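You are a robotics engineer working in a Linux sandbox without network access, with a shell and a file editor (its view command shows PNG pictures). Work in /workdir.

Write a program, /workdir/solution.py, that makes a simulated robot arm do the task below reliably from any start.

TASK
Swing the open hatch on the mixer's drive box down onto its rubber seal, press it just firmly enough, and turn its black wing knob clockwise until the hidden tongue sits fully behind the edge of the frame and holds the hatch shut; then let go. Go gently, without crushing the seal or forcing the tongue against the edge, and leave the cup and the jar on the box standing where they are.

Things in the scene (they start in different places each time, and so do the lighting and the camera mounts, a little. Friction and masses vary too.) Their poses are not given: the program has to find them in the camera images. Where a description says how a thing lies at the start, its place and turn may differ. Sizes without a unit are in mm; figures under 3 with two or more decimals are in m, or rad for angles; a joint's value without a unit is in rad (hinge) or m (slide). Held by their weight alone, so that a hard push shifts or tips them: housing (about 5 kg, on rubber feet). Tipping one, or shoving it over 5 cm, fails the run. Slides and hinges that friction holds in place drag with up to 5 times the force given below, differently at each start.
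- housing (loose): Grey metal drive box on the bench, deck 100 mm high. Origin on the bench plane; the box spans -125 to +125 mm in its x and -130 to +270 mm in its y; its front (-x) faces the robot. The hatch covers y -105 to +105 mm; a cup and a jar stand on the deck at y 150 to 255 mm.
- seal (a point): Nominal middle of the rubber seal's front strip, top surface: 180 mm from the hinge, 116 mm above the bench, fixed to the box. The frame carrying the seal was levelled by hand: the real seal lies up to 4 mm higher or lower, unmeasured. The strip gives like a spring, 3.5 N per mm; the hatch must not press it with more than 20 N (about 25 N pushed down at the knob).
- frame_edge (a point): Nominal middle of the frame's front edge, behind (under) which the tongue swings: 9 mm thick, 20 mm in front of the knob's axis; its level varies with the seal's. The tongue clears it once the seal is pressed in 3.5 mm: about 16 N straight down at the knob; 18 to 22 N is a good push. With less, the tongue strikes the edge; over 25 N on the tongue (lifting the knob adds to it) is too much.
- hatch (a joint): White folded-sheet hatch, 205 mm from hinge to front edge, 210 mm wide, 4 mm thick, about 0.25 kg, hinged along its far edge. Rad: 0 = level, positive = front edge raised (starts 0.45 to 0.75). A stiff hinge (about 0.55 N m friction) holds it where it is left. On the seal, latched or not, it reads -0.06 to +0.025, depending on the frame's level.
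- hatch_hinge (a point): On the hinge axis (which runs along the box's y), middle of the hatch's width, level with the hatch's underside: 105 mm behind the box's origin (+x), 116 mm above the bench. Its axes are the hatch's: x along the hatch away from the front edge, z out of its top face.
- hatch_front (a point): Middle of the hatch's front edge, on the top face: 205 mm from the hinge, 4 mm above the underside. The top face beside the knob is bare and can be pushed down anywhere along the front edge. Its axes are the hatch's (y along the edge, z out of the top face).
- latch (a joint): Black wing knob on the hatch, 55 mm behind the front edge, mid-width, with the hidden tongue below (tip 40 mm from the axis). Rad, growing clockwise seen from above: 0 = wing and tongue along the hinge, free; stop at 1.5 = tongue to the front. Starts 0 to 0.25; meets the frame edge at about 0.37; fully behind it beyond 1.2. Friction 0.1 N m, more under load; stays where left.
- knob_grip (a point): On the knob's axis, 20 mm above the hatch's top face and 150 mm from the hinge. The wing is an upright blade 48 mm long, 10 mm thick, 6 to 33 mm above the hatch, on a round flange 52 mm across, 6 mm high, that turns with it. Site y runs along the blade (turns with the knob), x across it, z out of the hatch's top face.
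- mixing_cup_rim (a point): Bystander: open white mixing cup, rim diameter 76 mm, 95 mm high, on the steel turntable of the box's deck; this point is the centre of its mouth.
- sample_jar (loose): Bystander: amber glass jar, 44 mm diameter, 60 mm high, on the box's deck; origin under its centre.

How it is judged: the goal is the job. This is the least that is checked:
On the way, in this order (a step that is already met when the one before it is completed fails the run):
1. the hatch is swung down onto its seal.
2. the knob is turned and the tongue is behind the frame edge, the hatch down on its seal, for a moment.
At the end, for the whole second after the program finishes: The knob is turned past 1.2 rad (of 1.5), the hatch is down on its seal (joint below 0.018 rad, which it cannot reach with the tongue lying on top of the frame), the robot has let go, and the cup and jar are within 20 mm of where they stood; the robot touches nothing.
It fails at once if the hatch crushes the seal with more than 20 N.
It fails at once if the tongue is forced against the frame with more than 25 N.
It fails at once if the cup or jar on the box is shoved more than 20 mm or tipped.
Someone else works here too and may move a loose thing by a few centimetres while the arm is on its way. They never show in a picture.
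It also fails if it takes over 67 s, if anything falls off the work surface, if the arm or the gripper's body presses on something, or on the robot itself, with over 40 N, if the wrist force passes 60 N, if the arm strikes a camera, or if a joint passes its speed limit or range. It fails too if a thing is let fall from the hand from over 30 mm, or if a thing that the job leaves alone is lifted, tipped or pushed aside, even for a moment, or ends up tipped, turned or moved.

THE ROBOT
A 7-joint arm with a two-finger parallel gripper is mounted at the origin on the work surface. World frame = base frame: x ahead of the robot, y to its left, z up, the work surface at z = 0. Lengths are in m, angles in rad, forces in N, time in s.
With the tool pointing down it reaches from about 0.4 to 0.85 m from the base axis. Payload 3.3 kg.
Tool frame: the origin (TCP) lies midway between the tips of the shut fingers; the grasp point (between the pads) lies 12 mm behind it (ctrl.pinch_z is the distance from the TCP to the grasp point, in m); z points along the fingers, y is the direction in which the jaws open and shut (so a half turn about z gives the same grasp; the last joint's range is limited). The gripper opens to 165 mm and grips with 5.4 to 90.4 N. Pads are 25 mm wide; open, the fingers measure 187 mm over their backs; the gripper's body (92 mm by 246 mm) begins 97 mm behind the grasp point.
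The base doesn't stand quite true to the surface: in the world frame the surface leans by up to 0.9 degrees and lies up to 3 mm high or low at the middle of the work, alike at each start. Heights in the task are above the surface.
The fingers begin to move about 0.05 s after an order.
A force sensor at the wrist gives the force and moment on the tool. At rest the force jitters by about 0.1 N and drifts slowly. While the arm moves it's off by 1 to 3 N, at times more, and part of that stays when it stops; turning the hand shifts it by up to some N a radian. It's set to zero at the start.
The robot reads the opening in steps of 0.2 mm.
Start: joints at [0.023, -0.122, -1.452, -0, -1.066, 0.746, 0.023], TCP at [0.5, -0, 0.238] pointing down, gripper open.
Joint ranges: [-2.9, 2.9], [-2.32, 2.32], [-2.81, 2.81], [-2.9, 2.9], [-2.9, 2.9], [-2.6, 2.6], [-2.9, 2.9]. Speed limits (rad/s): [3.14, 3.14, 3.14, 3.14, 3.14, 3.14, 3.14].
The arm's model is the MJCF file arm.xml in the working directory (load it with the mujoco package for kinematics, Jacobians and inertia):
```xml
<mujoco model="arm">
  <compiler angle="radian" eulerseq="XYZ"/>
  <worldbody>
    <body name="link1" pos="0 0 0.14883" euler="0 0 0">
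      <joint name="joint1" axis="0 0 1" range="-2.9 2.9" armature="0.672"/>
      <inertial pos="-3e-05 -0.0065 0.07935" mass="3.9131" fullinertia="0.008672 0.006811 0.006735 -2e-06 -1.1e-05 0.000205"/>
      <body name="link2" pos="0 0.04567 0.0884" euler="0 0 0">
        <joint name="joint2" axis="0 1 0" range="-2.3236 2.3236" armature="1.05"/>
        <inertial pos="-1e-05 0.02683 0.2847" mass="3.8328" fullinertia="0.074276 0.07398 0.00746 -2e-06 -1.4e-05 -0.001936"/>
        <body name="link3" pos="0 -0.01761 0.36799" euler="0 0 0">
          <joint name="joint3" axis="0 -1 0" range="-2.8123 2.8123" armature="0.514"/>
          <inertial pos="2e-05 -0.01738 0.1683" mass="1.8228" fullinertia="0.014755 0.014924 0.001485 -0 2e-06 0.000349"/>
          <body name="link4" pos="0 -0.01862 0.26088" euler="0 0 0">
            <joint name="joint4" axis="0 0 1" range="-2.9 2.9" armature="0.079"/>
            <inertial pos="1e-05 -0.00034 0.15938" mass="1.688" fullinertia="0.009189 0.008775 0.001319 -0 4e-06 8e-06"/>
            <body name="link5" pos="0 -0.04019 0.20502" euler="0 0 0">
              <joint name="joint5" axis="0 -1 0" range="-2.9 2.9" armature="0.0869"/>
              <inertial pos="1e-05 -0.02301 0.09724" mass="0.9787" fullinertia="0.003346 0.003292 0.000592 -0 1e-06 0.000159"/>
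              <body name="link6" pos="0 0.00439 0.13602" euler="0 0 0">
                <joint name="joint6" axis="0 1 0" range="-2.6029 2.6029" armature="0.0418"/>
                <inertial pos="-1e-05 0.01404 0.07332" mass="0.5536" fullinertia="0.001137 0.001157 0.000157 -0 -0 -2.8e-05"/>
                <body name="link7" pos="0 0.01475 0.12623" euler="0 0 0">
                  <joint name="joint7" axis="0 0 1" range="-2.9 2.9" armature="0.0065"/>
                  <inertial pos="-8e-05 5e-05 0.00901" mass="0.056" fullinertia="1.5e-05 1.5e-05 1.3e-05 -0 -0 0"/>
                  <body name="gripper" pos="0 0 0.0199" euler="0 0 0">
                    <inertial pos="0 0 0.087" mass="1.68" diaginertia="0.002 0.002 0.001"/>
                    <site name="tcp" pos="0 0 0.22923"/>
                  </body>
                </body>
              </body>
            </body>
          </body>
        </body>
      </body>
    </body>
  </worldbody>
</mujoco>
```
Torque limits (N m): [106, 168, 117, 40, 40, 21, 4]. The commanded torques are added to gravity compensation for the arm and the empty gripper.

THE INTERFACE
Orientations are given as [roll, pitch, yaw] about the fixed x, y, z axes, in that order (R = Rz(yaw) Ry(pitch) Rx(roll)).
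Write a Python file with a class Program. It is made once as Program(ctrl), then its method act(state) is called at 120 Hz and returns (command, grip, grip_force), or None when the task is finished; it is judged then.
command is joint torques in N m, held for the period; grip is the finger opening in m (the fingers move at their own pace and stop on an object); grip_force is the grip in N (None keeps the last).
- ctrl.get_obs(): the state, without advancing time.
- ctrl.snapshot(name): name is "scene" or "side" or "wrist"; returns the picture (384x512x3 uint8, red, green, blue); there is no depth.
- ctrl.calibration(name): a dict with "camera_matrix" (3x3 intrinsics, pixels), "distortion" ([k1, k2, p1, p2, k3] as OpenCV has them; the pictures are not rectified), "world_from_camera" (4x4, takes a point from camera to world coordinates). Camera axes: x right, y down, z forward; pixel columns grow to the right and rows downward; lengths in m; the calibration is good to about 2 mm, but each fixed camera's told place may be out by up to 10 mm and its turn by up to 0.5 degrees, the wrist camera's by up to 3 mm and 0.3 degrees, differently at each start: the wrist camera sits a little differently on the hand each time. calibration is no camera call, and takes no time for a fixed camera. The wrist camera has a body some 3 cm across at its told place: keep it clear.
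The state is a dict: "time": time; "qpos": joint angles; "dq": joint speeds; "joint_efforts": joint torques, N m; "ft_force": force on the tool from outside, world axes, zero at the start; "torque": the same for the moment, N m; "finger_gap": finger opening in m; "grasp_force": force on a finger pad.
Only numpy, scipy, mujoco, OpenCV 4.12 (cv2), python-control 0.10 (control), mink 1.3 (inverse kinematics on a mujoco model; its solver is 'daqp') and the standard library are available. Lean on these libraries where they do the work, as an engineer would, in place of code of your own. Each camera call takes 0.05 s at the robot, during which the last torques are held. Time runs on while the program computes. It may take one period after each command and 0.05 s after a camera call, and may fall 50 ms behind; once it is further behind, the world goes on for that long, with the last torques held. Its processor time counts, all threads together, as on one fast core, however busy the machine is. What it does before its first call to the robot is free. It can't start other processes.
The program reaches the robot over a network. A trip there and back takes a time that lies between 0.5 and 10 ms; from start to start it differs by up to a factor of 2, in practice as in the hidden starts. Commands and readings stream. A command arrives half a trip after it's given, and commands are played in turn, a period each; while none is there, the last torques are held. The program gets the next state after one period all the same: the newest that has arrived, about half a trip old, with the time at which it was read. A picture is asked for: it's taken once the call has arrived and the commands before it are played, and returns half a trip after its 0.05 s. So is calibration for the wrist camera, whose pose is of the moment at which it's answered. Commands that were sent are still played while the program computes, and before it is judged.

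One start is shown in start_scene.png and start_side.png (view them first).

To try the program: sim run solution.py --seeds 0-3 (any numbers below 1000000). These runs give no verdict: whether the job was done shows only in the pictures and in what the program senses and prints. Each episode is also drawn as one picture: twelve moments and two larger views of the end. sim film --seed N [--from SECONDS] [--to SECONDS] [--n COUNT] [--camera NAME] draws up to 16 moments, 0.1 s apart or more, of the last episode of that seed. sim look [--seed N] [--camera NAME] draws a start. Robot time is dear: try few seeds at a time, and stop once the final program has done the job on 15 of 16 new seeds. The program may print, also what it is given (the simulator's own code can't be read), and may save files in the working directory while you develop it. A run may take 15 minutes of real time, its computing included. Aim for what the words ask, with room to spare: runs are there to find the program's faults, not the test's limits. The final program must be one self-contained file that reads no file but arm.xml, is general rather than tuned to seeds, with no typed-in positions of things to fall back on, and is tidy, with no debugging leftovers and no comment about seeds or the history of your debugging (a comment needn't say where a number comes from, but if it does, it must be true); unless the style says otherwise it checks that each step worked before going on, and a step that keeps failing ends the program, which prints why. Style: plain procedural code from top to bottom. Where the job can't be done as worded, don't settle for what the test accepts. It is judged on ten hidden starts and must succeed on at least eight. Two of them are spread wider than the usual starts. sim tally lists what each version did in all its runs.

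View /workdir/start_scene.png

View /workdir/start_side.png

```bash
cd /workdir; ls -la; sim --help; sim run --help; sim look --help; sim film --help; nproc; python -V
```

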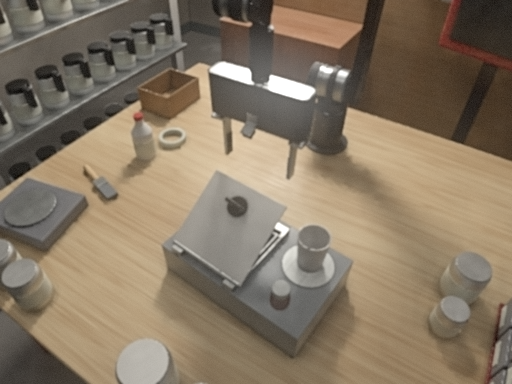

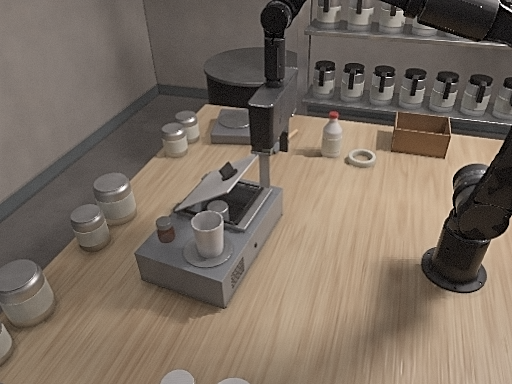

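```text
total 572
drwxr-xr-x  3 agent agent   4096 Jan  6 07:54 .
drwxr-xr-x 23 root  root    4096 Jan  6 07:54 ..
-rw-r--r--  1 agent agent   2413 Jan  1  1970 arm.xml
drwxr-xr-x  2 agent agent   4096 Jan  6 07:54 pics
-rw-r--r--  1 agent agent 271596 Jan  1  1970 start_scene.png
-rw-r--r--  1 agent agent 292568 Jan  1  1970 start_side.png
usage: sim [-h] {run,look,film,tally} ...

positional arguments:
  {run,look,film,tally}

options:
  -h, --help            show this help message and exit
usage: sim run [-h] [--seeds SEEDS] [--film] program

positional arguments:
  program

options:
  -h, --help     show this help message and exit
  --seeds SEEDS
  --film
usage: sim look [-h] [--seed SEED] [--camera CAMERA]

options:
  -h, --help       show this help message and exit
  --seed SEED
  --camera CAMERA
usage: sim film [-h] [--seed SEED] [--from START] [--to STOP] [--n N]
                [--camera CAMERA]

options:
  -h, --help       show this help message and exit
  --seed SEED
  --from START
  --to STOP
  --n N
  --camera CAMERA
4
Python 3.13.15
```

```bash
cd /workdir; for s in 1 2; do sim look --seed $s; done; sim look --seed 1 --camera wrist; ls pics; sim tally; python -c "import matplotlib, PIL"
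```

```text
picture: /workdir/pics/look_1.png
picture: /workdir/pics/look_2.png
picture: /workdir/pics/look_3.png
look_1.png
look_2.png
look_3.png
no runs yet
```

View /workdir/pics/look_1.png

View /workdir/pics/look_2.png

View /workdir/pics/look_3.png

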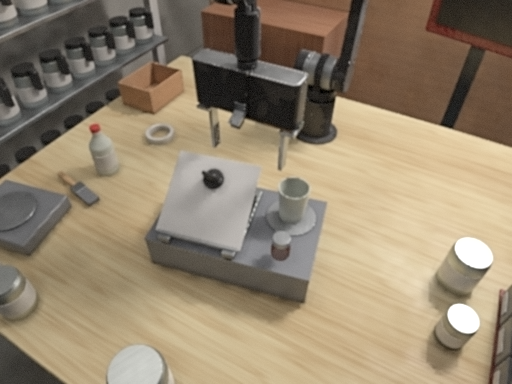

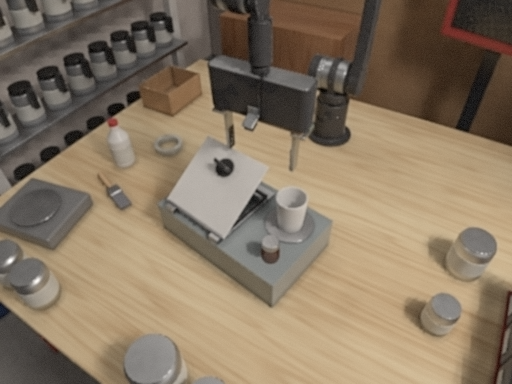

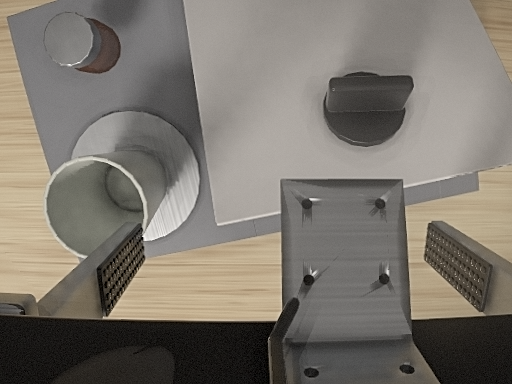

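```bash
cd /workdir; mkdir -p dev data; cat > dev/probe.py <<'E'
import numpy as np, mujoco, pickle, time, os
from scipy.spatial.transform import Rotation as Rot
m=mujoco.MjModel.from_xml_path('arm.xml'); d=mujoco.MjData(m)
def kin(q):
    d.qpos[:]=q; mujoco.mj_forward(m,d)
    J=np.zeros((6,7)); mujoco.mj_jacSite(m,d,J[:3],J[3:],0)
    M=np.zeros((7,7))
    for i in range(7): mujoco.mj_mulM(m,d,M[i],np.eye(7)[i])
    return d.site_xpos[0].copy(), d.site_xmat[0].reshape(3,3).copy(), J, M
class Program:
    def __init__(s,c):
        s.c=c; s.s=c.get_obs(); s.g=s.run(); s.log=[]; s.pics=[]
        s.q=np.array(s.s['qpos']); s.q0=s.q.copy(); s.v=np.zeros(7); s.I=np.zeros(7); s.grip=0.165
    def act(s,st):
        s.s=st
        return next(s.g,None)
    def step(s,p,R):
        pp,RR,J,M=kin(s.q)
        e=np.r_[p-pp,Rot.from_matrix(R@RR.T).as_rotvec()]
        Ji=J.T@np.linalg.inv(J@J.T+1e-5*np.eye(6))
        dq=Ji@e+(np.eye(7)-Ji@J)@(s.q0-s.q)*0.005
        v=dq*120; a=(v-s.v)*120; s.v=v; s.q=s.q+dq
        er=s.q-s.s['qpos']; s.I+=er/120
        tau=M@(a+500*er+36*(v-s.s['dq'])+1500*s.I)
        s.log.append(np.r_[s.s['time'],s.q,s.s['qpos'],s.s['dq'],tau,s.s['joint_efforts'],s.s['ft_force'],s.s['torque']])
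        return tau,s.grip,20
    def move(s,p,R,T):
        p0,R0,_,_=kin(s.q); w=Rot.from_matrix(R@R0.T).as_rotvec(); n=int(T*120)
        for i in range(n+50):
            u=min(1,(i+1)/n); u=u**3*(10-15*u+6*u*u)
            yield s.step(p0+(np.array(p)-p0)*u,Rot.from_rotvec(w*u).as_matrix()@R0)
    def snap(s,names):
        for n in names:
            s.pics.append((n,s.c.snapshot(n),s.c.calibration(n),s.c.get_obs()))
    def run(s):
        p0,R0,_,_=kin(s.q)
        s.snap(['scene','side','wrist'])
        print(R0.round(3), s.c.pinch_z)
        for n,_,c,_ in s.pics: print(n,{k:np.round(v,3).tolist() for k,v in c.items()})
        T=np.array(s.pics[2][2]['world_from_camera']); print('cam in tool',R0.T@(T[:3,3]-p0),R0.T@T[:3,:3])
        yield from s.move([0.47,0,0.40],R0,1.5); s.snap(['scene','side','wrist'])
        s.grip=0.0
        yield from s.move([0.56,0,0.40],R0,1.0); s.snap(['wrist'])
        s.grip=0.04
        yield from s.move([0.6,-0.03,0.36],Rot.from_euler('z',1.5).as_matrix()@R0,2.0); s.snap(['wrist','side','scene'])
        k=len(os.listdir('data')); pickle.dump((s.pics,np.array(s.log)),open(f'data/p{k}.pkl','wb'))
E
sim run dev/probe.py --seeds 0-1; ls data
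```

```text
seed 0: ran (7.57 s)
  peaks (forces smoothed over 0.04 s; joint_speed as a share of its limit): {'wrist_N': 1.58, 'joint_speed': 0.48}
  printed:
    [[-1.     0.    -0.006]
     [ 0.     1.     0.002]
     [ 0.006  0.002 -1.   ]] 0.0115
    scene {'camera_matrix': [[381.225, 0.0, 251.273], [0.0, 381.225, 196.827], [0.0, 0.0, 1.0]], 'distortion': [-0.089, 0.0, 0.0, 0.0, 0.0], 'world_from_camera': [[-0.517, 0.61, -0.601, 1.117], [0.856, 0.378, -0.352, 0.365], [0.012, -0.696, -0.718, 0.845], [0.0, 0.0, 0.0, 1.0]]}
    side {'camera_matrix': [[415.674, 0.0, 259.896], [0.0, 415.674, 192.797], [0.0, 0.0, 1.0]], 'distortion': [-0.032, 0.0, 0.0, 0.0, 0.0], 'world_from_camera': [[-0.943, -0.214, 0.257, 0.264], [-0.333, 0.548, -0.767, 0.894], [0.023, -0.809, -0.588, 0.829], [0.0, 0.0, 0.0, 1.0]]}
    wrist {'camera_matrix': [[381.314, 0.0, 251.749], [0.0, 381.314, 194.894], [0.0, 0.0, 1.0]], 'distortion': [-0.114, 0.0, 0.0, 0.0, 0.0], 'world_from_camera': [[0.0, -0.97, -0.243, 0.577], [-1.0, -0.001, 0.001, 0.022], [-0.001, 0.243, -0.97, 0.446], [0.0, 0.0, 0.0, 1.0]]}
    cam in tool [-0.0774225   0.02225246 -0.21057167] [[-4.23287583e-04  9.71404712e-01  2.37429372e-01]
     [-9.99999704e-01 -2.58803045e-04 -7.23941435e-04]
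     [-6.41792677e-04 -2.37429609e-01  9.71404534e-01]]
seed 1: ran (7.57 s)
  peaks (forces smoothed over 0.04 s; joint_speed as a share of its limit): {'wrist_N': 1.59, 'joint_speed': 0.49}
  printed:
    [[-1.     0.    -0.006]
     [ 0.     1.     0.002]
     [ 0.006  0.002 -1.   ]] 0.0115
    scene {'camera_matrix': [[381.225, 0.0, 251.273], [0.0, 381.225, 196.827], [0.0, 0.0, 1.0]], 'distortion': [-0.089, 0.0, 0.0, 0.0, 0.0], 'world_from_camera': [[-0.481, 0.619, -0.62, 1.121], [0.876, 0.347, -0.333, 0.344], [0.009, -0.704, -0.71, 0.803], [0.0, 0.0, 0.0, 1.0]]}
    side {'camera_matrix': [[415.674, 0.0, 259.896], [0.0, 415.674, 192.797], [0.0, 0.0, 1.0]], 'distortion': [-0.032, 0.0, 0.0, 0.0, 0.0], 'world_from_camera': [[-0.952, -0.172, 0.252, 0.264], [-0.305, 0.567, -0.765, 0.908], [-0.011, -0.806, -0.592, 0.844], [0.0, 0.0, 0.0, 1.0]]}
    wrist {'camera_matrix': [[381.314, 0.0, 251.749], [0.0, 381.314, 194.894], [0.0, 0.0, 1.0]], 'distortion': [-0.114, 0.0, 0.0, 0.0, 0.0], 'world_from_camera': [[0.0, -0.97, -0.243, 0.577], [-1.0, -0.001, 0.001, 0.022], [-0.001, 0.243, -0.97, 0.446], [0.0, 0.0, 0.0, 1.0]]}
    cam in tool [-0.07742332  0.02224709 -0.21057798] [[-4.15406708e-04  9.71407894e-01  2.37416367e-01]
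     [-9.99999710e-01 -2.51893681e-04 -7.19053531e-04]
     [-6.38690593e-04 -2.37416597e-01  9.71407716e-01]]
seed 0 drawn, picture: /workdir/pics/film_2_0.png
seed 1 drawn, picture: /workdir/pics/film_2_1.png
2 run
p0.pkl
p1.pkl
```

```bash
cd /workdir; cat > dev/show.py <<'E'
import pickle,sys,cv2,numpy as np
np.set_printoptions(precision=4,suppress=True,linewidth=160)
for k in (0,1):
    pics,L=pickle.load(open(f'data/p{k}.pkl','rb'))
    ims=[p[1][:,:,::-1] for p in pics]; ims=[ims[i] for i in (3,4,5,6,7,9)]
    cv2.imwrite(f'dev/m{k}.png',np.vstack([np.hstack(ims[:3]),np.hstack(ims[3:])]))
import matplotlib.pyplot as plt
f,a=plt.subplots(5,1,figsize=(14,14))
t=L[:,0]; a[0].plot(t,L[:,1:8]-L[:,8:15]); a[1].plot(t,L[:,22:29]); a[2].plot(t,L[:,15:22]); a[3].plot(t,L[:,36:39]); a[4].plot(t,L[:,39:42]); a[0].legend(range(1,8))
plt.tight_layout();plt.savefig('dev/plot.png')
E
python dev/show.py
```

View /workdir/dev/m0.png

View /workdir/dev/m1.png

View /workdir/dev/plot.png

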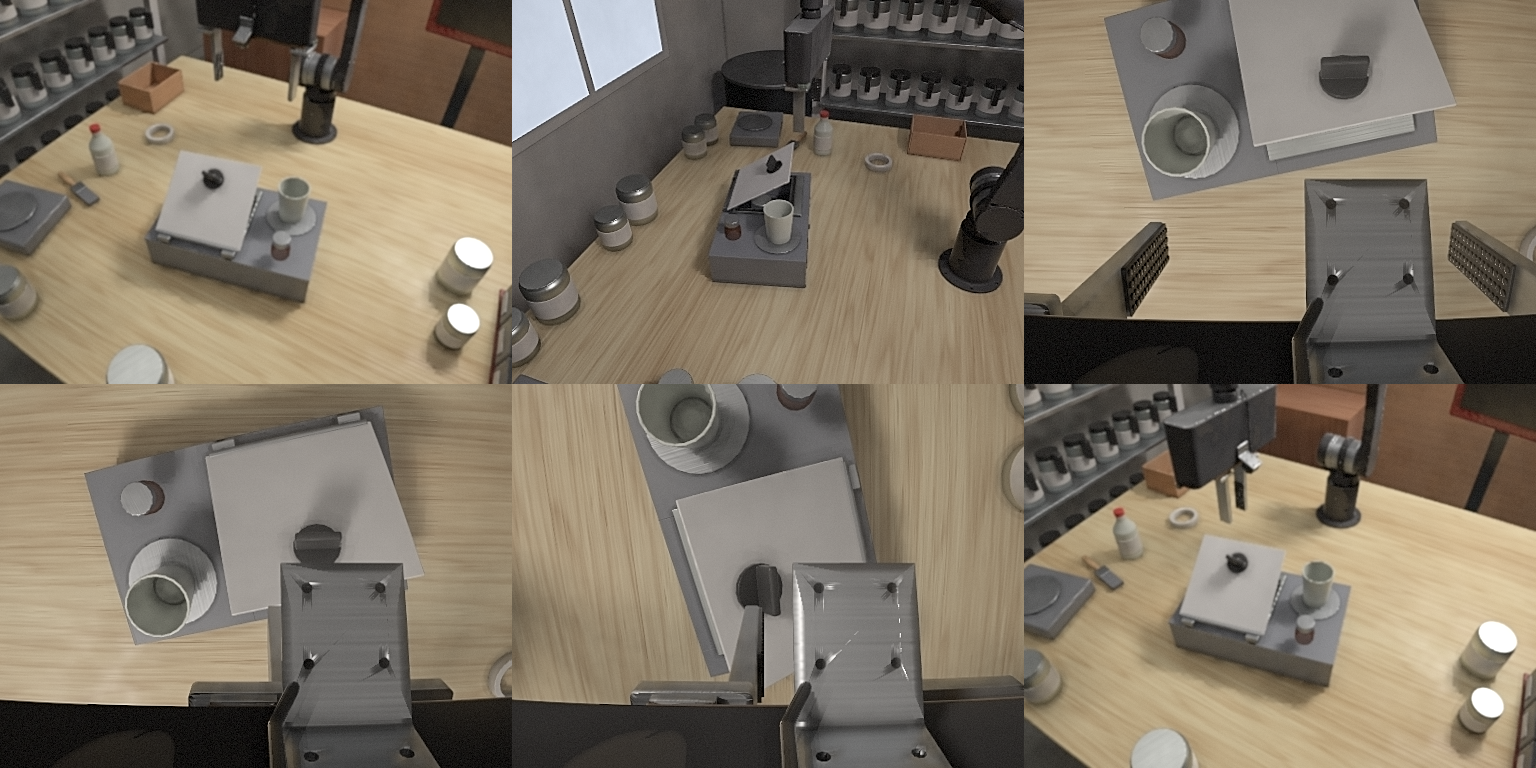

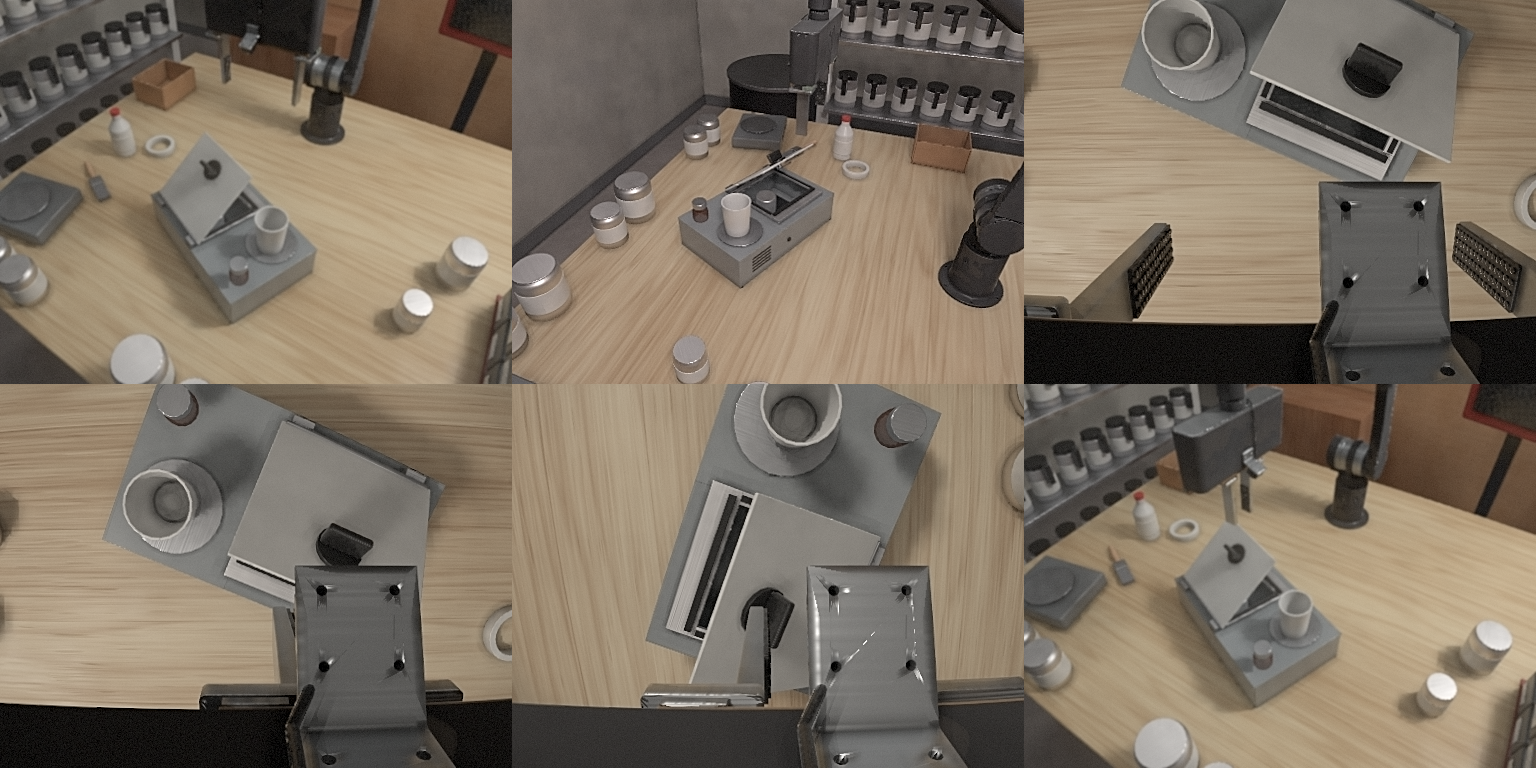

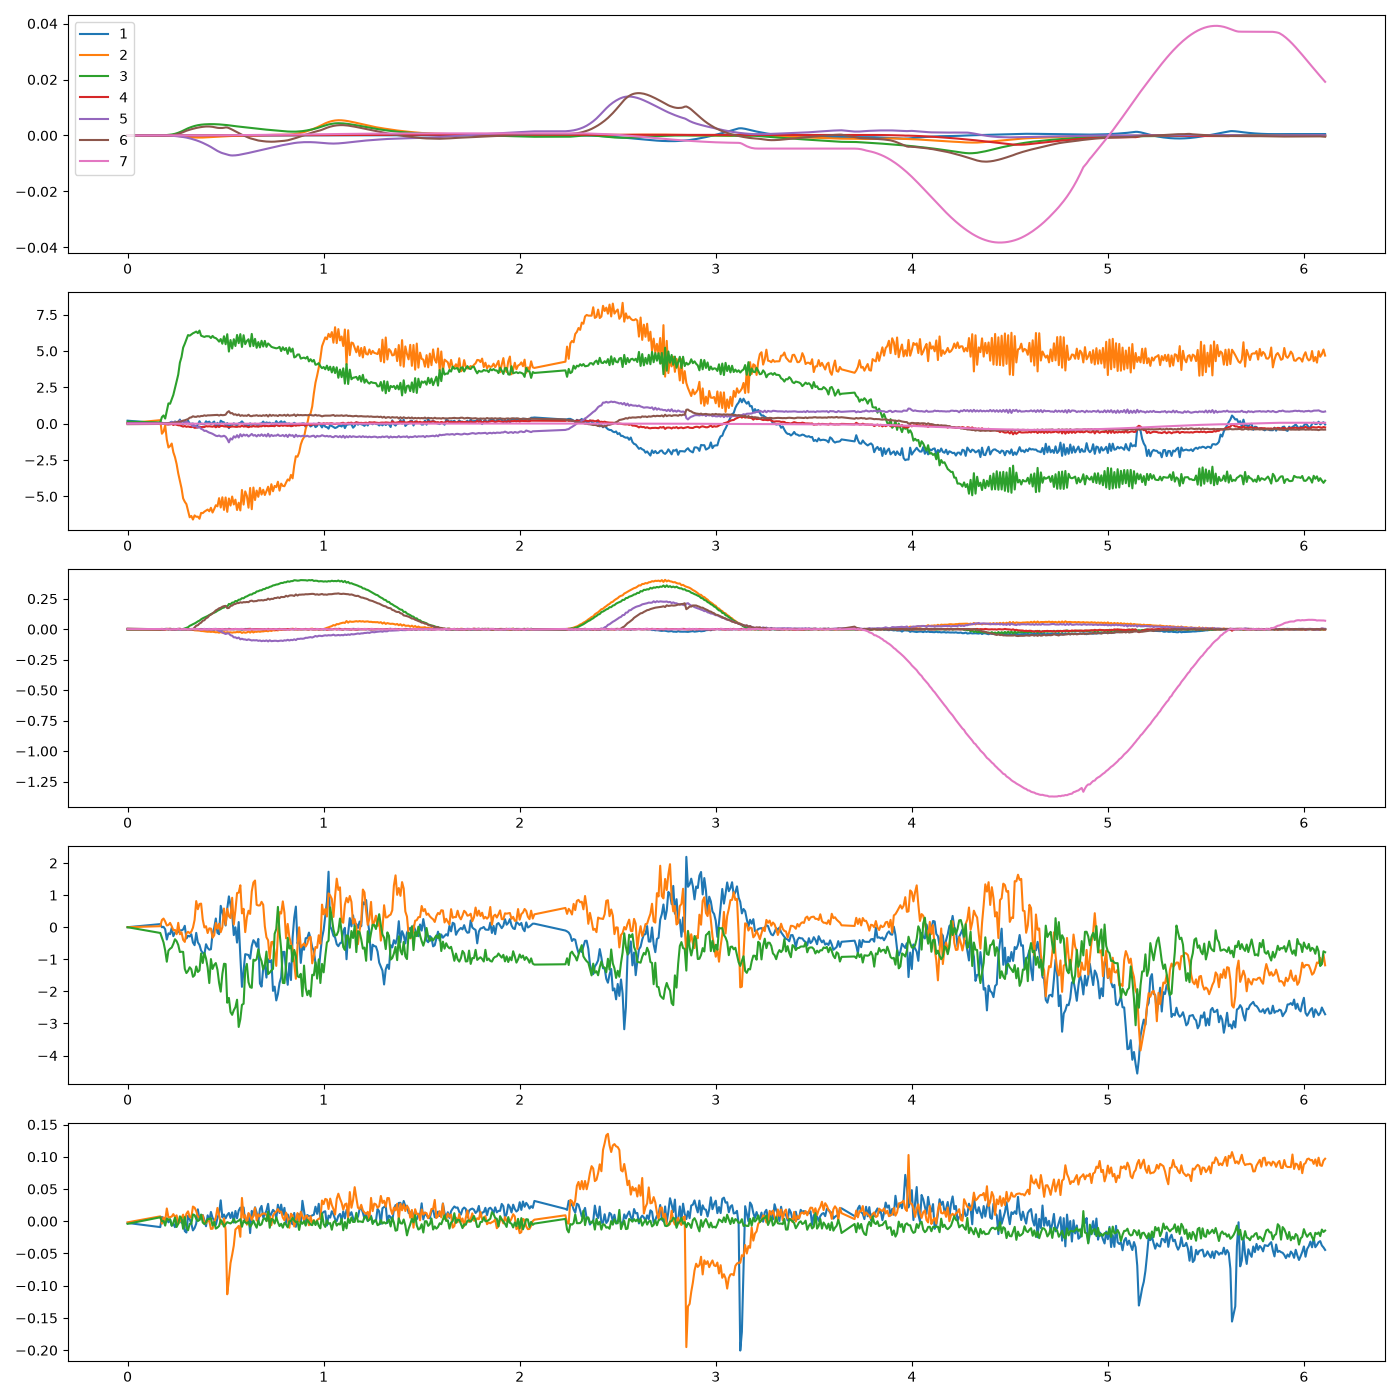

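```bash
cd /workdir; cat > dev/head.py <<'E'
"""Shut the mixer's hatch on its seal and latch it with the wing knob.

The box is found by fitting its edges in the camera pictures. The shut fingers swing the hatch
nearly down. The fingertips then straddle the wing and press on the knob's flange until the force
has risen by a set amount over the hinge's measured drag, and the hand turns the knob at that height.
"""
from types import SimpleNamespace

import cv2
import mujoco
import numpy as np
from scipy.spatial.transform import Rotation

# Geometry in m. Hatch frame: origin on the hinge, x away from the front edge, z out of the top face.
DECK_X, DECK_Y, DECK_Z = (-0.125, 0.125), (-0.130, 0.270), 0.100
HINGE = np.array([0.105, 0.0, 0.116])
HATCH_LENGTH, HATCH_HALF_WIDTH, HATCH_TOP = 0.205, 0.105, 0.004
KNOB_ARM, FLANGE_RADIUS, FLANGE_TOP = 0.150, 0.026, 0.010
WING_HALF_LENGTH, WING_THICKNESS, WING_TOP = 0.024, 0.010, 0.037

E
cat > dev/vision.py <<'E'
# A fit is [box x, y, z, roll, pitch, yaw, hatch angle] and a shift and a turn for each camera.
CAMERAS = ("wrist", "scene", "side")
YAW, ANGLE = 5, 6
FIT_SIGMA = np.r_[1, 1, 0.003, 0.008, 0.008, 1, 1,
                  [0.0017] * 3, [0.003] * 3, ([0.006] * 3 + [0.005] * 3) * 2]
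EDGE_CONTRAST = 0.02
MIN_SUPPORT = 0.55


# ---------------------------------------------------------------- geometry

def rot(vector):
    return cv2.Rodrigues(np.array(vector, float))[0]


def box_frame(fit):
    return fit[:3], rot([fit[3], fit[4], 0]) @ rot([0, 0, fit[YAW]])


def hatch_frame(fit, angle):
    origin, axes = box_frame(fit)
    return origin + axes @ HINGE, axes @ rot([0, angle, 0])


def hatch_point(fit, angle, point):
    origin, axes = hatch_frame(fit, angle)
    return origin + axes @ point


def outline(corners, spacing):
    """Points along a polygon's sides, and the side's direction at each."""
    corners = np.array(corners, float)
    points, tangents = [], []
    for a, b in zip(corners, np.roll(corners, -1, axis=0)):
        length = np.linalg.norm(b - a)
        steps = np.linspace(0.04, 0.96, int(length / spacing))
        points.append(a + np.outer(steps, b - a))
        tangents.append(np.tile((b - a) / length, (len(steps), 1)))
    return np.vstack(points), np.vstack(tangents)


def model_edges(spacing):
    """Edge points of the deck (box frame) and the hatch (hatch frame), and which are the hatch's."""
    (x0, x1), (y0, y1), w = DECK_X, DECK_Y, HATCH_HALF_WIDTH
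    deck = outline([(x, y, DECK_Z) for x, y in ((x0, y0), (x1, y0), (x1, y1), (x0, y1))], 1.5 * spacing)
    hatch = outline([(x, y, HATCH_TOP) for x, y in ((-HATCH_LENGTH, -w), (0, -w), (0, w), (-HATCH_LENGTH, w))],
                    spacing)
    points, tangents = np.vstack([deck[0], hatch[0]]), np.vstack([deck[1], hatch[1]])
    return points, tangents, np.arange(len(points)) >= len(deck[0])


def to_world(fit, points, on_hatch):
    (box, box_axes), (hinge, hatch_axes) = box_frame(fit), hatch_frame(fit, fit[ANGLE])
    return np.where(on_hatch[:, None], hinge + points @ hatch_axes.T, box + points @ box_axes.T)


# ---------------------------------------------------------------- vision

def make_view(name, picture, calibration):
    """Rectify a picture, and work out its colour gradients and the part that the hand does not hide."""
    matrix, distortion = np.array(calibration["camera_matrix"]), np.array(calibration["distortion"])
    height, width = picture.shape[:2]
    maps = cv2.initUndistortRectifyMap(matrix, distortion, None, matrix, (width, height), cv2.CV_32FC1)
    clear = np.zeros((height, width), np.uint8)
    clear[2:-2, 2:-2] = 1
    if name == "wrist":
        clear[215:] = 0
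        clear[168:, 262:435] = 0
    picture = cv2.remap(picture, *maps, cv2.INTER_LINEAR).astype(np.float32)
    mix = np.array([[1 / 3, 1 / 3, 1 / 3], [1.2, 0, -1.2], [-0.6, 1.2, -0.6]])
    colour = cv2.transform(np.log(cv2.GaussianBlur(picture, (0, 0), 0.9) + 25), mix)
    return SimpleNamespace(
        name=name, matrix=matrix, pose=np.array(calibration["world_from_camera"]),
        grey=picture.mean(axis=2), clear=cv2.remap(clear, *maps, cv2.INTER_NEAREST) > 0,
        gx=cv2.Sobel(colour, -1, 1, 0, scale=1 / 8), gy=cv2.Sobel(colour, -1, 0, 1, scale=1 / 8))


def camera_frame(view, fit):
    first = 7 + 6 * CAMERAS.index(view.name)
    axes = view.pose[:3, :3]
    return view.pose[:3, 3] + axes @ fit[first:first + 3], axes @ rot(fit[first + 3:first + 6])


def project(view, fit, points):
    eye, axes = camera_frame(view, fit)
    image = (points - eye) @ (axes @ view.matrix.T)
    return image[..., :2] / np.maximum(image[..., 2:], 0.01)


def pixel_index(view, pixels):
    """Rows and columns of the pixels, and whether each is in clear view."""
    height, width = view.clear.shape
    whole = np.rint(pixels).astype(int)
    cols, rows = np.clip(whole[..., 0], 0, width - 1), np.clip(whole[..., 1], 0, height - 1)
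    return rows, cols, view.clear[rows, cols] & (cols == whole[..., 0]) & (rows == whole[..., 1])


def match_edges(view, fit, reach):
    """Pair each visible model edge point with the best picture edge within reach pixels across it."""
    points, tangents, on_hatch = model_edges(0.008)
    hinge, axes = hatch_frame(fit, fit[ANGLE])
    eye = (camera_frame(view, fit)[0] - hinge) @ axes
    # Where the sheet's rim faces the camera, the outline is its lower edge.
    rim_shows = np.sum(np.cross(tangents, [0, 0, 1]) * (eye - points), axis=1) > 0
    points[on_hatch & rim_shows, 2] = 0
    world = to_world(fit, points, on_hatch)
    local = (world - hinge) @ axes
    share = (local[:, 2] / (local[:, 2] - eye[2] + 1e-9))[:, None]
    crossing = local + share * (eye - local)
    hidden = (~on_hatch & (share[:, 0] > 0) & (share[:, 0] < 1)
              & (np.abs(crossing[:, 0] + HATCH_LENGTH / 2) < HATCH_LENGTH / 2 + 0.006)
              & (np.abs(crossing[:, 1]) < HATCH_HALF_WIDTH + 0.006))

    pixels = project(view, fit, world)
    along = project(view, fit, to_world(fit, points + 0.001 * tangents, on_hatch)) - pixels
    normals = along[:, ::-1] * [1, -1] / np.linalg.norm(along, axis=1, keepdims=True)
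    offsets = np.arange(-reach, reach + 0.1, 0.25)
    samples = (pixels[:, None] + offsets[:, None] * normals[:, None]).astype(np.float32)
    gx, gy = (cv2.remap(g, samples, None, cv2.INTER_LINEAR) for g in (view.gx, view.gy))
    nx, ny = normals[:, 0, None, None], normals[:, 1, None, None]
    strength = np.linalg.norm(gx * nx + gy * ny, axis=2) - np.linalg.norm(gx * ny - gy * nx, axis=2)
    peaks = np.zeros_like(strength)
    is_peak = (strength[:, 1:-1] >= strength[:, :-2]) & (strength[:, 1:-1] >= strength[:, 2:])
    peaks[:, 1:-1] = np.where(is_peak, np.minimum(strength[:, 1:-1], 3 * EDGE_CONTRAST), 0)
    best = np.argmax(peaks * (1 - 0.6 * (offsets / reach) ** 2), axis=1)
    each = np.arange(len(points))
    visible = ~hidden & pixel_index(view, pixels)[2]
    found = visible & (peaks[each, best] > 0.5 * EDGE_CONTRAST)
    return SimpleNamespace(points=points[found], on_hatch=on_hatch[found], normals=normals[found],
                           pixels=samples[each, best][found], visible=np.sum(visible))


def edge_errors(views, matches, fit):
    return np.concatenate([
        np.sum((project(view, fit, to_world(fit, m.points, m.on_hatch)) - m.pixels) * m.normals, axis=1)
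        for view, m in zip(views, matches)])


def refine_fit(views, fit, reaches):
    """Robust Gauss-Newton fit of the model's edges to the pictures. Returns it and the share matched."""
    fit = fit.copy()
    for reach in reaches:
        matches = [match_edges(view, fit, reach) for view in views]
        errors = edge_errors(views, matches, fit)
        jacobian = np.stack([(edge_errors(views, matches, fit + 1e-5 * e) - errors) / 1e-5
                             for e in np.eye(len(fit))], axis=1)
        offset = np.where(FIT_SIGMA < 1, fit, 0)
        step = np.zeros(len(fit))
        for _ in range(4):
            weights = 0.5 / (1 + ((errors + jacobian @ step) / (0.25 * reach)) ** 2)
            step = -np.linalg.solve(jacobian.T * weights @ jacobian + np.diag(FIT_SIGMA ** -2),
                                    jacobian.T @ (weights * errors) + offset / FIT_SIGMA ** 2)
        fit += step
    matched = np.sum(np.abs(edge_errors(views, matches, fit)) < 1.2)
    return fit, matched / max(sum(m.visible for m in matches), 60)


def knob_candidates(view):
    """Rays to the round dark spots of about the knob's size that lie within the arm's reach."""
    eye, axes = view.pose[:3, 3], view.pose[:3, :3]
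    size = view.matrix[0, 0] * 2 * FLANGE_RADIUS / ((eye[2] - 0.17) / -axes[2, 2])
    small = cv2.GaussianBlur(view.grey, (0, 0), 1.0)
    surround = cv2.morphologyEx(small, cv2.MORPH_CLOSE, np.ones((int(1.7 * size) | 1,) * 2, np.uint8))
    dark = ((small < 0.6 * surround) & view.clear).astype(np.uint8)
    dark = cv2.morphologyEx(dark, cv2.MORPH_OPEN, np.ones((int(0.25 * size) | 1,) * 2, np.uint8))
    _, _, stats, centres = cv2.connectedComponentsWithStats(dark)
    rays = []
    for (_, _, w, h, area), centre in zip(stats[1:], centres[1:]):
        ray = axes @ np.linalg.solve(view.matrix, [*centre, 1])
        spot = eye + ray * (0.17 - eye[2]) / ray[2]
        if (0.3 < area / size ** 2 < 2.2 and max(w, h) < 2 * min(w, h) and area > 0.5 * w * h
                and spot[0] > 0.25 and np.hypot(*spot[:2]) < 0.95 and abs(spot[1]) < 0.45):
            rays.append((eye, ray))
    return rays


def edge_maps(view):
    """How near each pixel is to an edge, for each of eight edge directions."""
    xx, xy, yy = (np.einsum("ijk,ijk->ij", a, b)
                  for a, b in ((view.gx, view.gx), (view.gx, view.gy), (view.gy, view.gy)))
    maps = []
    for direction in np.arange(8) * np.pi / 8:
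        across = (yy - xx) * float(np.cos(2 * direction)) - 2 * xy * float(np.sin(2 * direction))
        edge = np.clip(cv2.blur(across, (3, 3)) / EDGE_CONTRAST ** 2, 0, 1) * view.clear
        maps.append(cv2.blur(cv2.dilate(edge, np.ones((5, 5), np.uint8)), (7, 7)))
    return np.array(maps)


def find_box(views):
    """Try every yaw and hatch angle for each possible knob, and refine the most likely ones."""
    points, tangents, on_hatch = model_edges(0.03)
    yaws, angles = np.arange(-1.2, 1.21, 0.04), np.arange(-0.05, 0.96, 0.05)
    model = np.vstack([points, points + 0.001 * tangents, [-KNOB_ARM, 0, 0.016]])
    flags = np.r_[on_hatch, on_hatch, True]
    shapes = np.array([to_world(np.r_[np.zeros(6), angle], model, flags) for angle in angles])
    shapes = np.concatenate([shapes @ rot([0, 0, yaw]).T for yaw in yaws])
    maps = [edge_maps(view) for view in views]
    blank = np.zeros(len(FIT_SIGMA))
    guesses = []
    for eye, ray in (candidate for view in views for candidate in knob_candidates(view)):
        knobs = shapes[:, -1]
        origins = eye + np.outer((knobs[:, 2] - eye[2]) / ray[2], ray) - knobs
        score = np.zeros(len(shapes))
        for view, edges in zip(views, maps):
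            pixels, ahead = np.split(project(view, blank, shapes[:, :-1] + origins[:, None]), 2, axis=1)
            along = ahead - pixels
            direction = np.rint(np.arctan2(along[..., 1], along[..., 0]) * 8 / np.pi).astype(int) % 8
            rows, cols, clear = pixel_index(view, pixels)
            score += np.sum((edges[direction, rows, cols] - 0.3) * clear, axis=1)
        best = np.argmax(score)
        guess = blank.copy()
        guess[:3], guess[YAW], guess[ANGLE] = origins[best], yaws[best // len(angles)], angles[best % len(angles)]
        guesses.append((score[best], guess))
    guesses.sort(key=lambda guess: -guess[0])
    fits = [refine_fit(views, guess, (10, 8, 5, 3, 3)) for _, guess in guesses[:2]]
    return max(fits, key=lambda result: result[1], default=(blank, 0.0))


def wing_angle(view, fit):
    """The knob's angle whose outline best matches the dark patch on the hatch, and how well it does."""
    hinge, axes = hatch_frame(fit, fit[ANGLE])
    centre = hinge + axes @ [-KNOB_ARM, 0, 0]
    around = np.linspace(0, 2 * np.pi, 32, endpoint=False)
    ring = np.c_[np.cos(around), np.sin(around), 0 * around]
    flange = np.vstack([FLANGE_RADIUS * ring + [0, 0, z] for z in (HATCH_TOP, FLANGE_TOP)])
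    wing = np.array([(x * WING_THICKNESS / 2, y * WING_HALF_LENGTH, z)
                     for x in (-1, 1) for y in (-1, 1) for z in (FLANGE_TOP, WING_TOP)])

    def silhouette(*solids):
        mask = np.zeros(view.grey.shape, np.uint8)
        for solid in solids:
            pixels = project(view, fit, centre + solid @ axes.T)
            cv2.fillConvexPoly(mask, cv2.convexHull(np.rint(16 * pixels).astype(np.int32)), 1, shift=4)
        return (mask > 0) & view.clear

    patch = silhouette(np.vstack([0.04 * ring, 0.03 * ring + [0, 0, WING_TOP]]))
    if patch.sum() < 200:
        return 0.0, 0.0
    dark = patch & (view.grey < np.mean(np.percentile(view.grey[patch], [15, 85])))
    angles = np.arange(-0.4, 2.0, 0.04)
    shapes = (silhouette(flange, wing @ rot([0, 0, -angle]).T) for angle in angles)
    overlaps = [np.sum(shape & dark) / max(np.sum(shape | dark), 1) for shape in shapes]
    return angles[np.argmax(overlaps)], max(overlaps)


E
cat > dev/tv.py <<'E'
import pickle,sys,time
exec(open('dev/head.py').read()+open('dev/vision.py').read())
np.set_printoptions(precision=4,suppress=True,linewidth=180)
def draw(v,fit):
    im=cv2.cvtColor(np.clip(v.grey,0,255).astype(np.uint8),cv2.COLOR_GRAY2BGR); im=cv2.resize(im,None,fx=1.5,fy=1.5)
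    m=match_edges(v,fit,3); P=project(v,fit,to_world(fit,m.points,m.on_hatch)); e=edge_errors([v],[m],fit)
    for p,x in zip(P,e): cv2.circle(im,tuple(np.rint((p+.5)*1.5-.5).astype(int).tolist()),1,(0,255,0) if abs(x)<.6 else (0,0,255) if x>0 else (255,0,0),-1)
    a=np.linspace(0,6.28,24)
    for p in project(v,fit,np.array([hatch_point(fit,fit[6],[-.15+.026*np.cos(t),.026*np.sin(t),.004]) for t in a])): cv2.circle(im,tuple(np.rint((p+.5)*1.5-.5).astype(int).tolist()),1,(0,255,255),-1)
    return im
if __name__=='__main__':
  rows=[]
  for k in (0,1):
    pics,L=pickle.load(open(f'data/p{k}.pkl','rb'))
    V=[make_view(*p[:3]) for p in pics]
    print([len(knob_candidates(v)) for v in V])
    for idx in ([0,1,2],[3,4,5],[5],[3,5],[3,4],[6],[3,4,5,6,7],[5,6,7]):
        t=time.process_time(); fit,s=find_box([V[i] for i in idx]); print(idx,fit[:13],round(s,2),round(time.process_time()-t,2))
    fit,s=find_box([V[i] for i in [3,4,5,6,7]])
    print([np.round(wing_angle(V[i],fit),2) for i in (2,3,4,5,6)])
    rows.append(np.hstack([draw(V[i],fit) for i in (3,5,6)]))
  cv2.imwrite('dev/o.png',np.vstack(rows))
E
python dev/tv.py
```

View /workdir/dev/o.png

```text
[5, 2, 4, 5, 2, 3, 3, 4, 5, 4]
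[0, 1, 2] [ 0.5903 -0.0446 -0.0018  0.0033  0.0028  0.2071  0.5681  0.0003 -0.0003  0.0002  0.0004  0.0018  0.001 ] 0.85 0.43
[3, 4, 5] [ 0.591  -0.0446 -0.0011 -0.0008  0.0018  0.2082  0.5573  0.0003 -0.0002  0.0003  0.0006  0.0007  0.0008] 0.92 0.35
[5] [ 0.591  -0.0437 -0.0002 -0.0008  0.0049  0.2097  0.5496 -0.      0.     -0.0001  0.0007 -0.0001 -0.    ] 0.98 0.08
[3, 5] [ 0.5911 -0.0443 -0.0009 -0.0006  0.0018  0.2084  0.5566  0.0002 -0.0002  0.0002  0.0006  0.0005  0.0005] 0.89 0.22
[3, 4] [ 0.5928 -0.0487 -0.002  -0.0025 -0.0002  0.2071  0.5595  0.      0.      0.      0.      0.      0.    ] 0.9 0.2
[6] [ 0.5914 -0.0439  0.0004 -0.0026  0.0025  0.2118  0.541   0.     -0.      0.0001  0.0004 -0.0004 -0.0001] 0.94 0.08
[3, 4, 5, 6, 7] [ 0.5932 -0.0468 -0.0003 -0.0034  0.0021  0.2088  0.5495  0.002  -0.0011  0.0004  0.0025  0.0012  0.0014] 0.92 0.8
[5, 6, 7] [ 0.5931 -0.047   0.0006 -0.0048  0.0054  0.2094  0.5414  0.002  -0.0006  0.      0.0032  0.0011  0.0011] 0.95 0.38
[array([0.24, 0.93]), array([-0.  ,  0.85]), array([-0.  ,  0.81]), array([0.28, 0.91]), array([0.24, 0.94])]
[2, 2, 3, 2, 2, 3, 1, 3, 3, 2]
[0, 1, 2] [ 0.575  -0.0691 -0.0001 -0.0005  0.0005 -0.4087  0.7065  0.0001 -0.      0.0001 -0.003  -0.0012 -0.0005] 0.86 0.28
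[3, 4, 5] [ 0.576  -0.0694 -0.      0.0001  0.0033 -0.4063  0.7117  0.0001  0.0002  0.0003 -0.0008 -0.0004  0.0005] 0.93 0.27
[5] [ 0.577  -0.0695  0.     -0.0006  0.0004 -0.4049  0.7131  0.     -0.      0.      0.0001 -0.0001 -0.    ] 0.96 0.08
[3, 5] [ 0.5766 -0.0694  0.0003  0.0001 -0.0002 -0.4071  0.7145  0.0001  0.0002 -0.0001 -0.0002 -0.0004  0.0007] 0.94 0.17
[3, 4] [ 0.5727 -0.0693 -0.0006  0.0007  0.0054 -0.4091  0.7127  0.      0.      0.      0.      0.      0.    ] 0.92 0.16
[6] [ 0.606   0.1016  0.0011  0.004  -0.0013 -0.0247  0.8603  0.     -0.0001  0.0004 -0.0001  0.0006  0.0002] 0.25 0.04
[3, 4, 5, 6, 7] [ 0.5788 -0.0704  0.0005 -0.0012  0.0044 -0.4064  0.708   0.0002 -0.0014 -0.0001  0.002   0.001   0.0008] 0.94 0.61
[5, 6, 7] [ 0.5789 -0.0706  0.0007 -0.0009  0.0063 -0.4055  0.7038 -0.     -0.0012 -0.0001  0.0025  0.0016  0.0003] 0.96 0.28
[array([-0.12,  0.91]), array([-0.12,  0.84]), array([-0.12,  0.76]), array([-0.2,  0.9]), array([-0.16,  0.87])]
```

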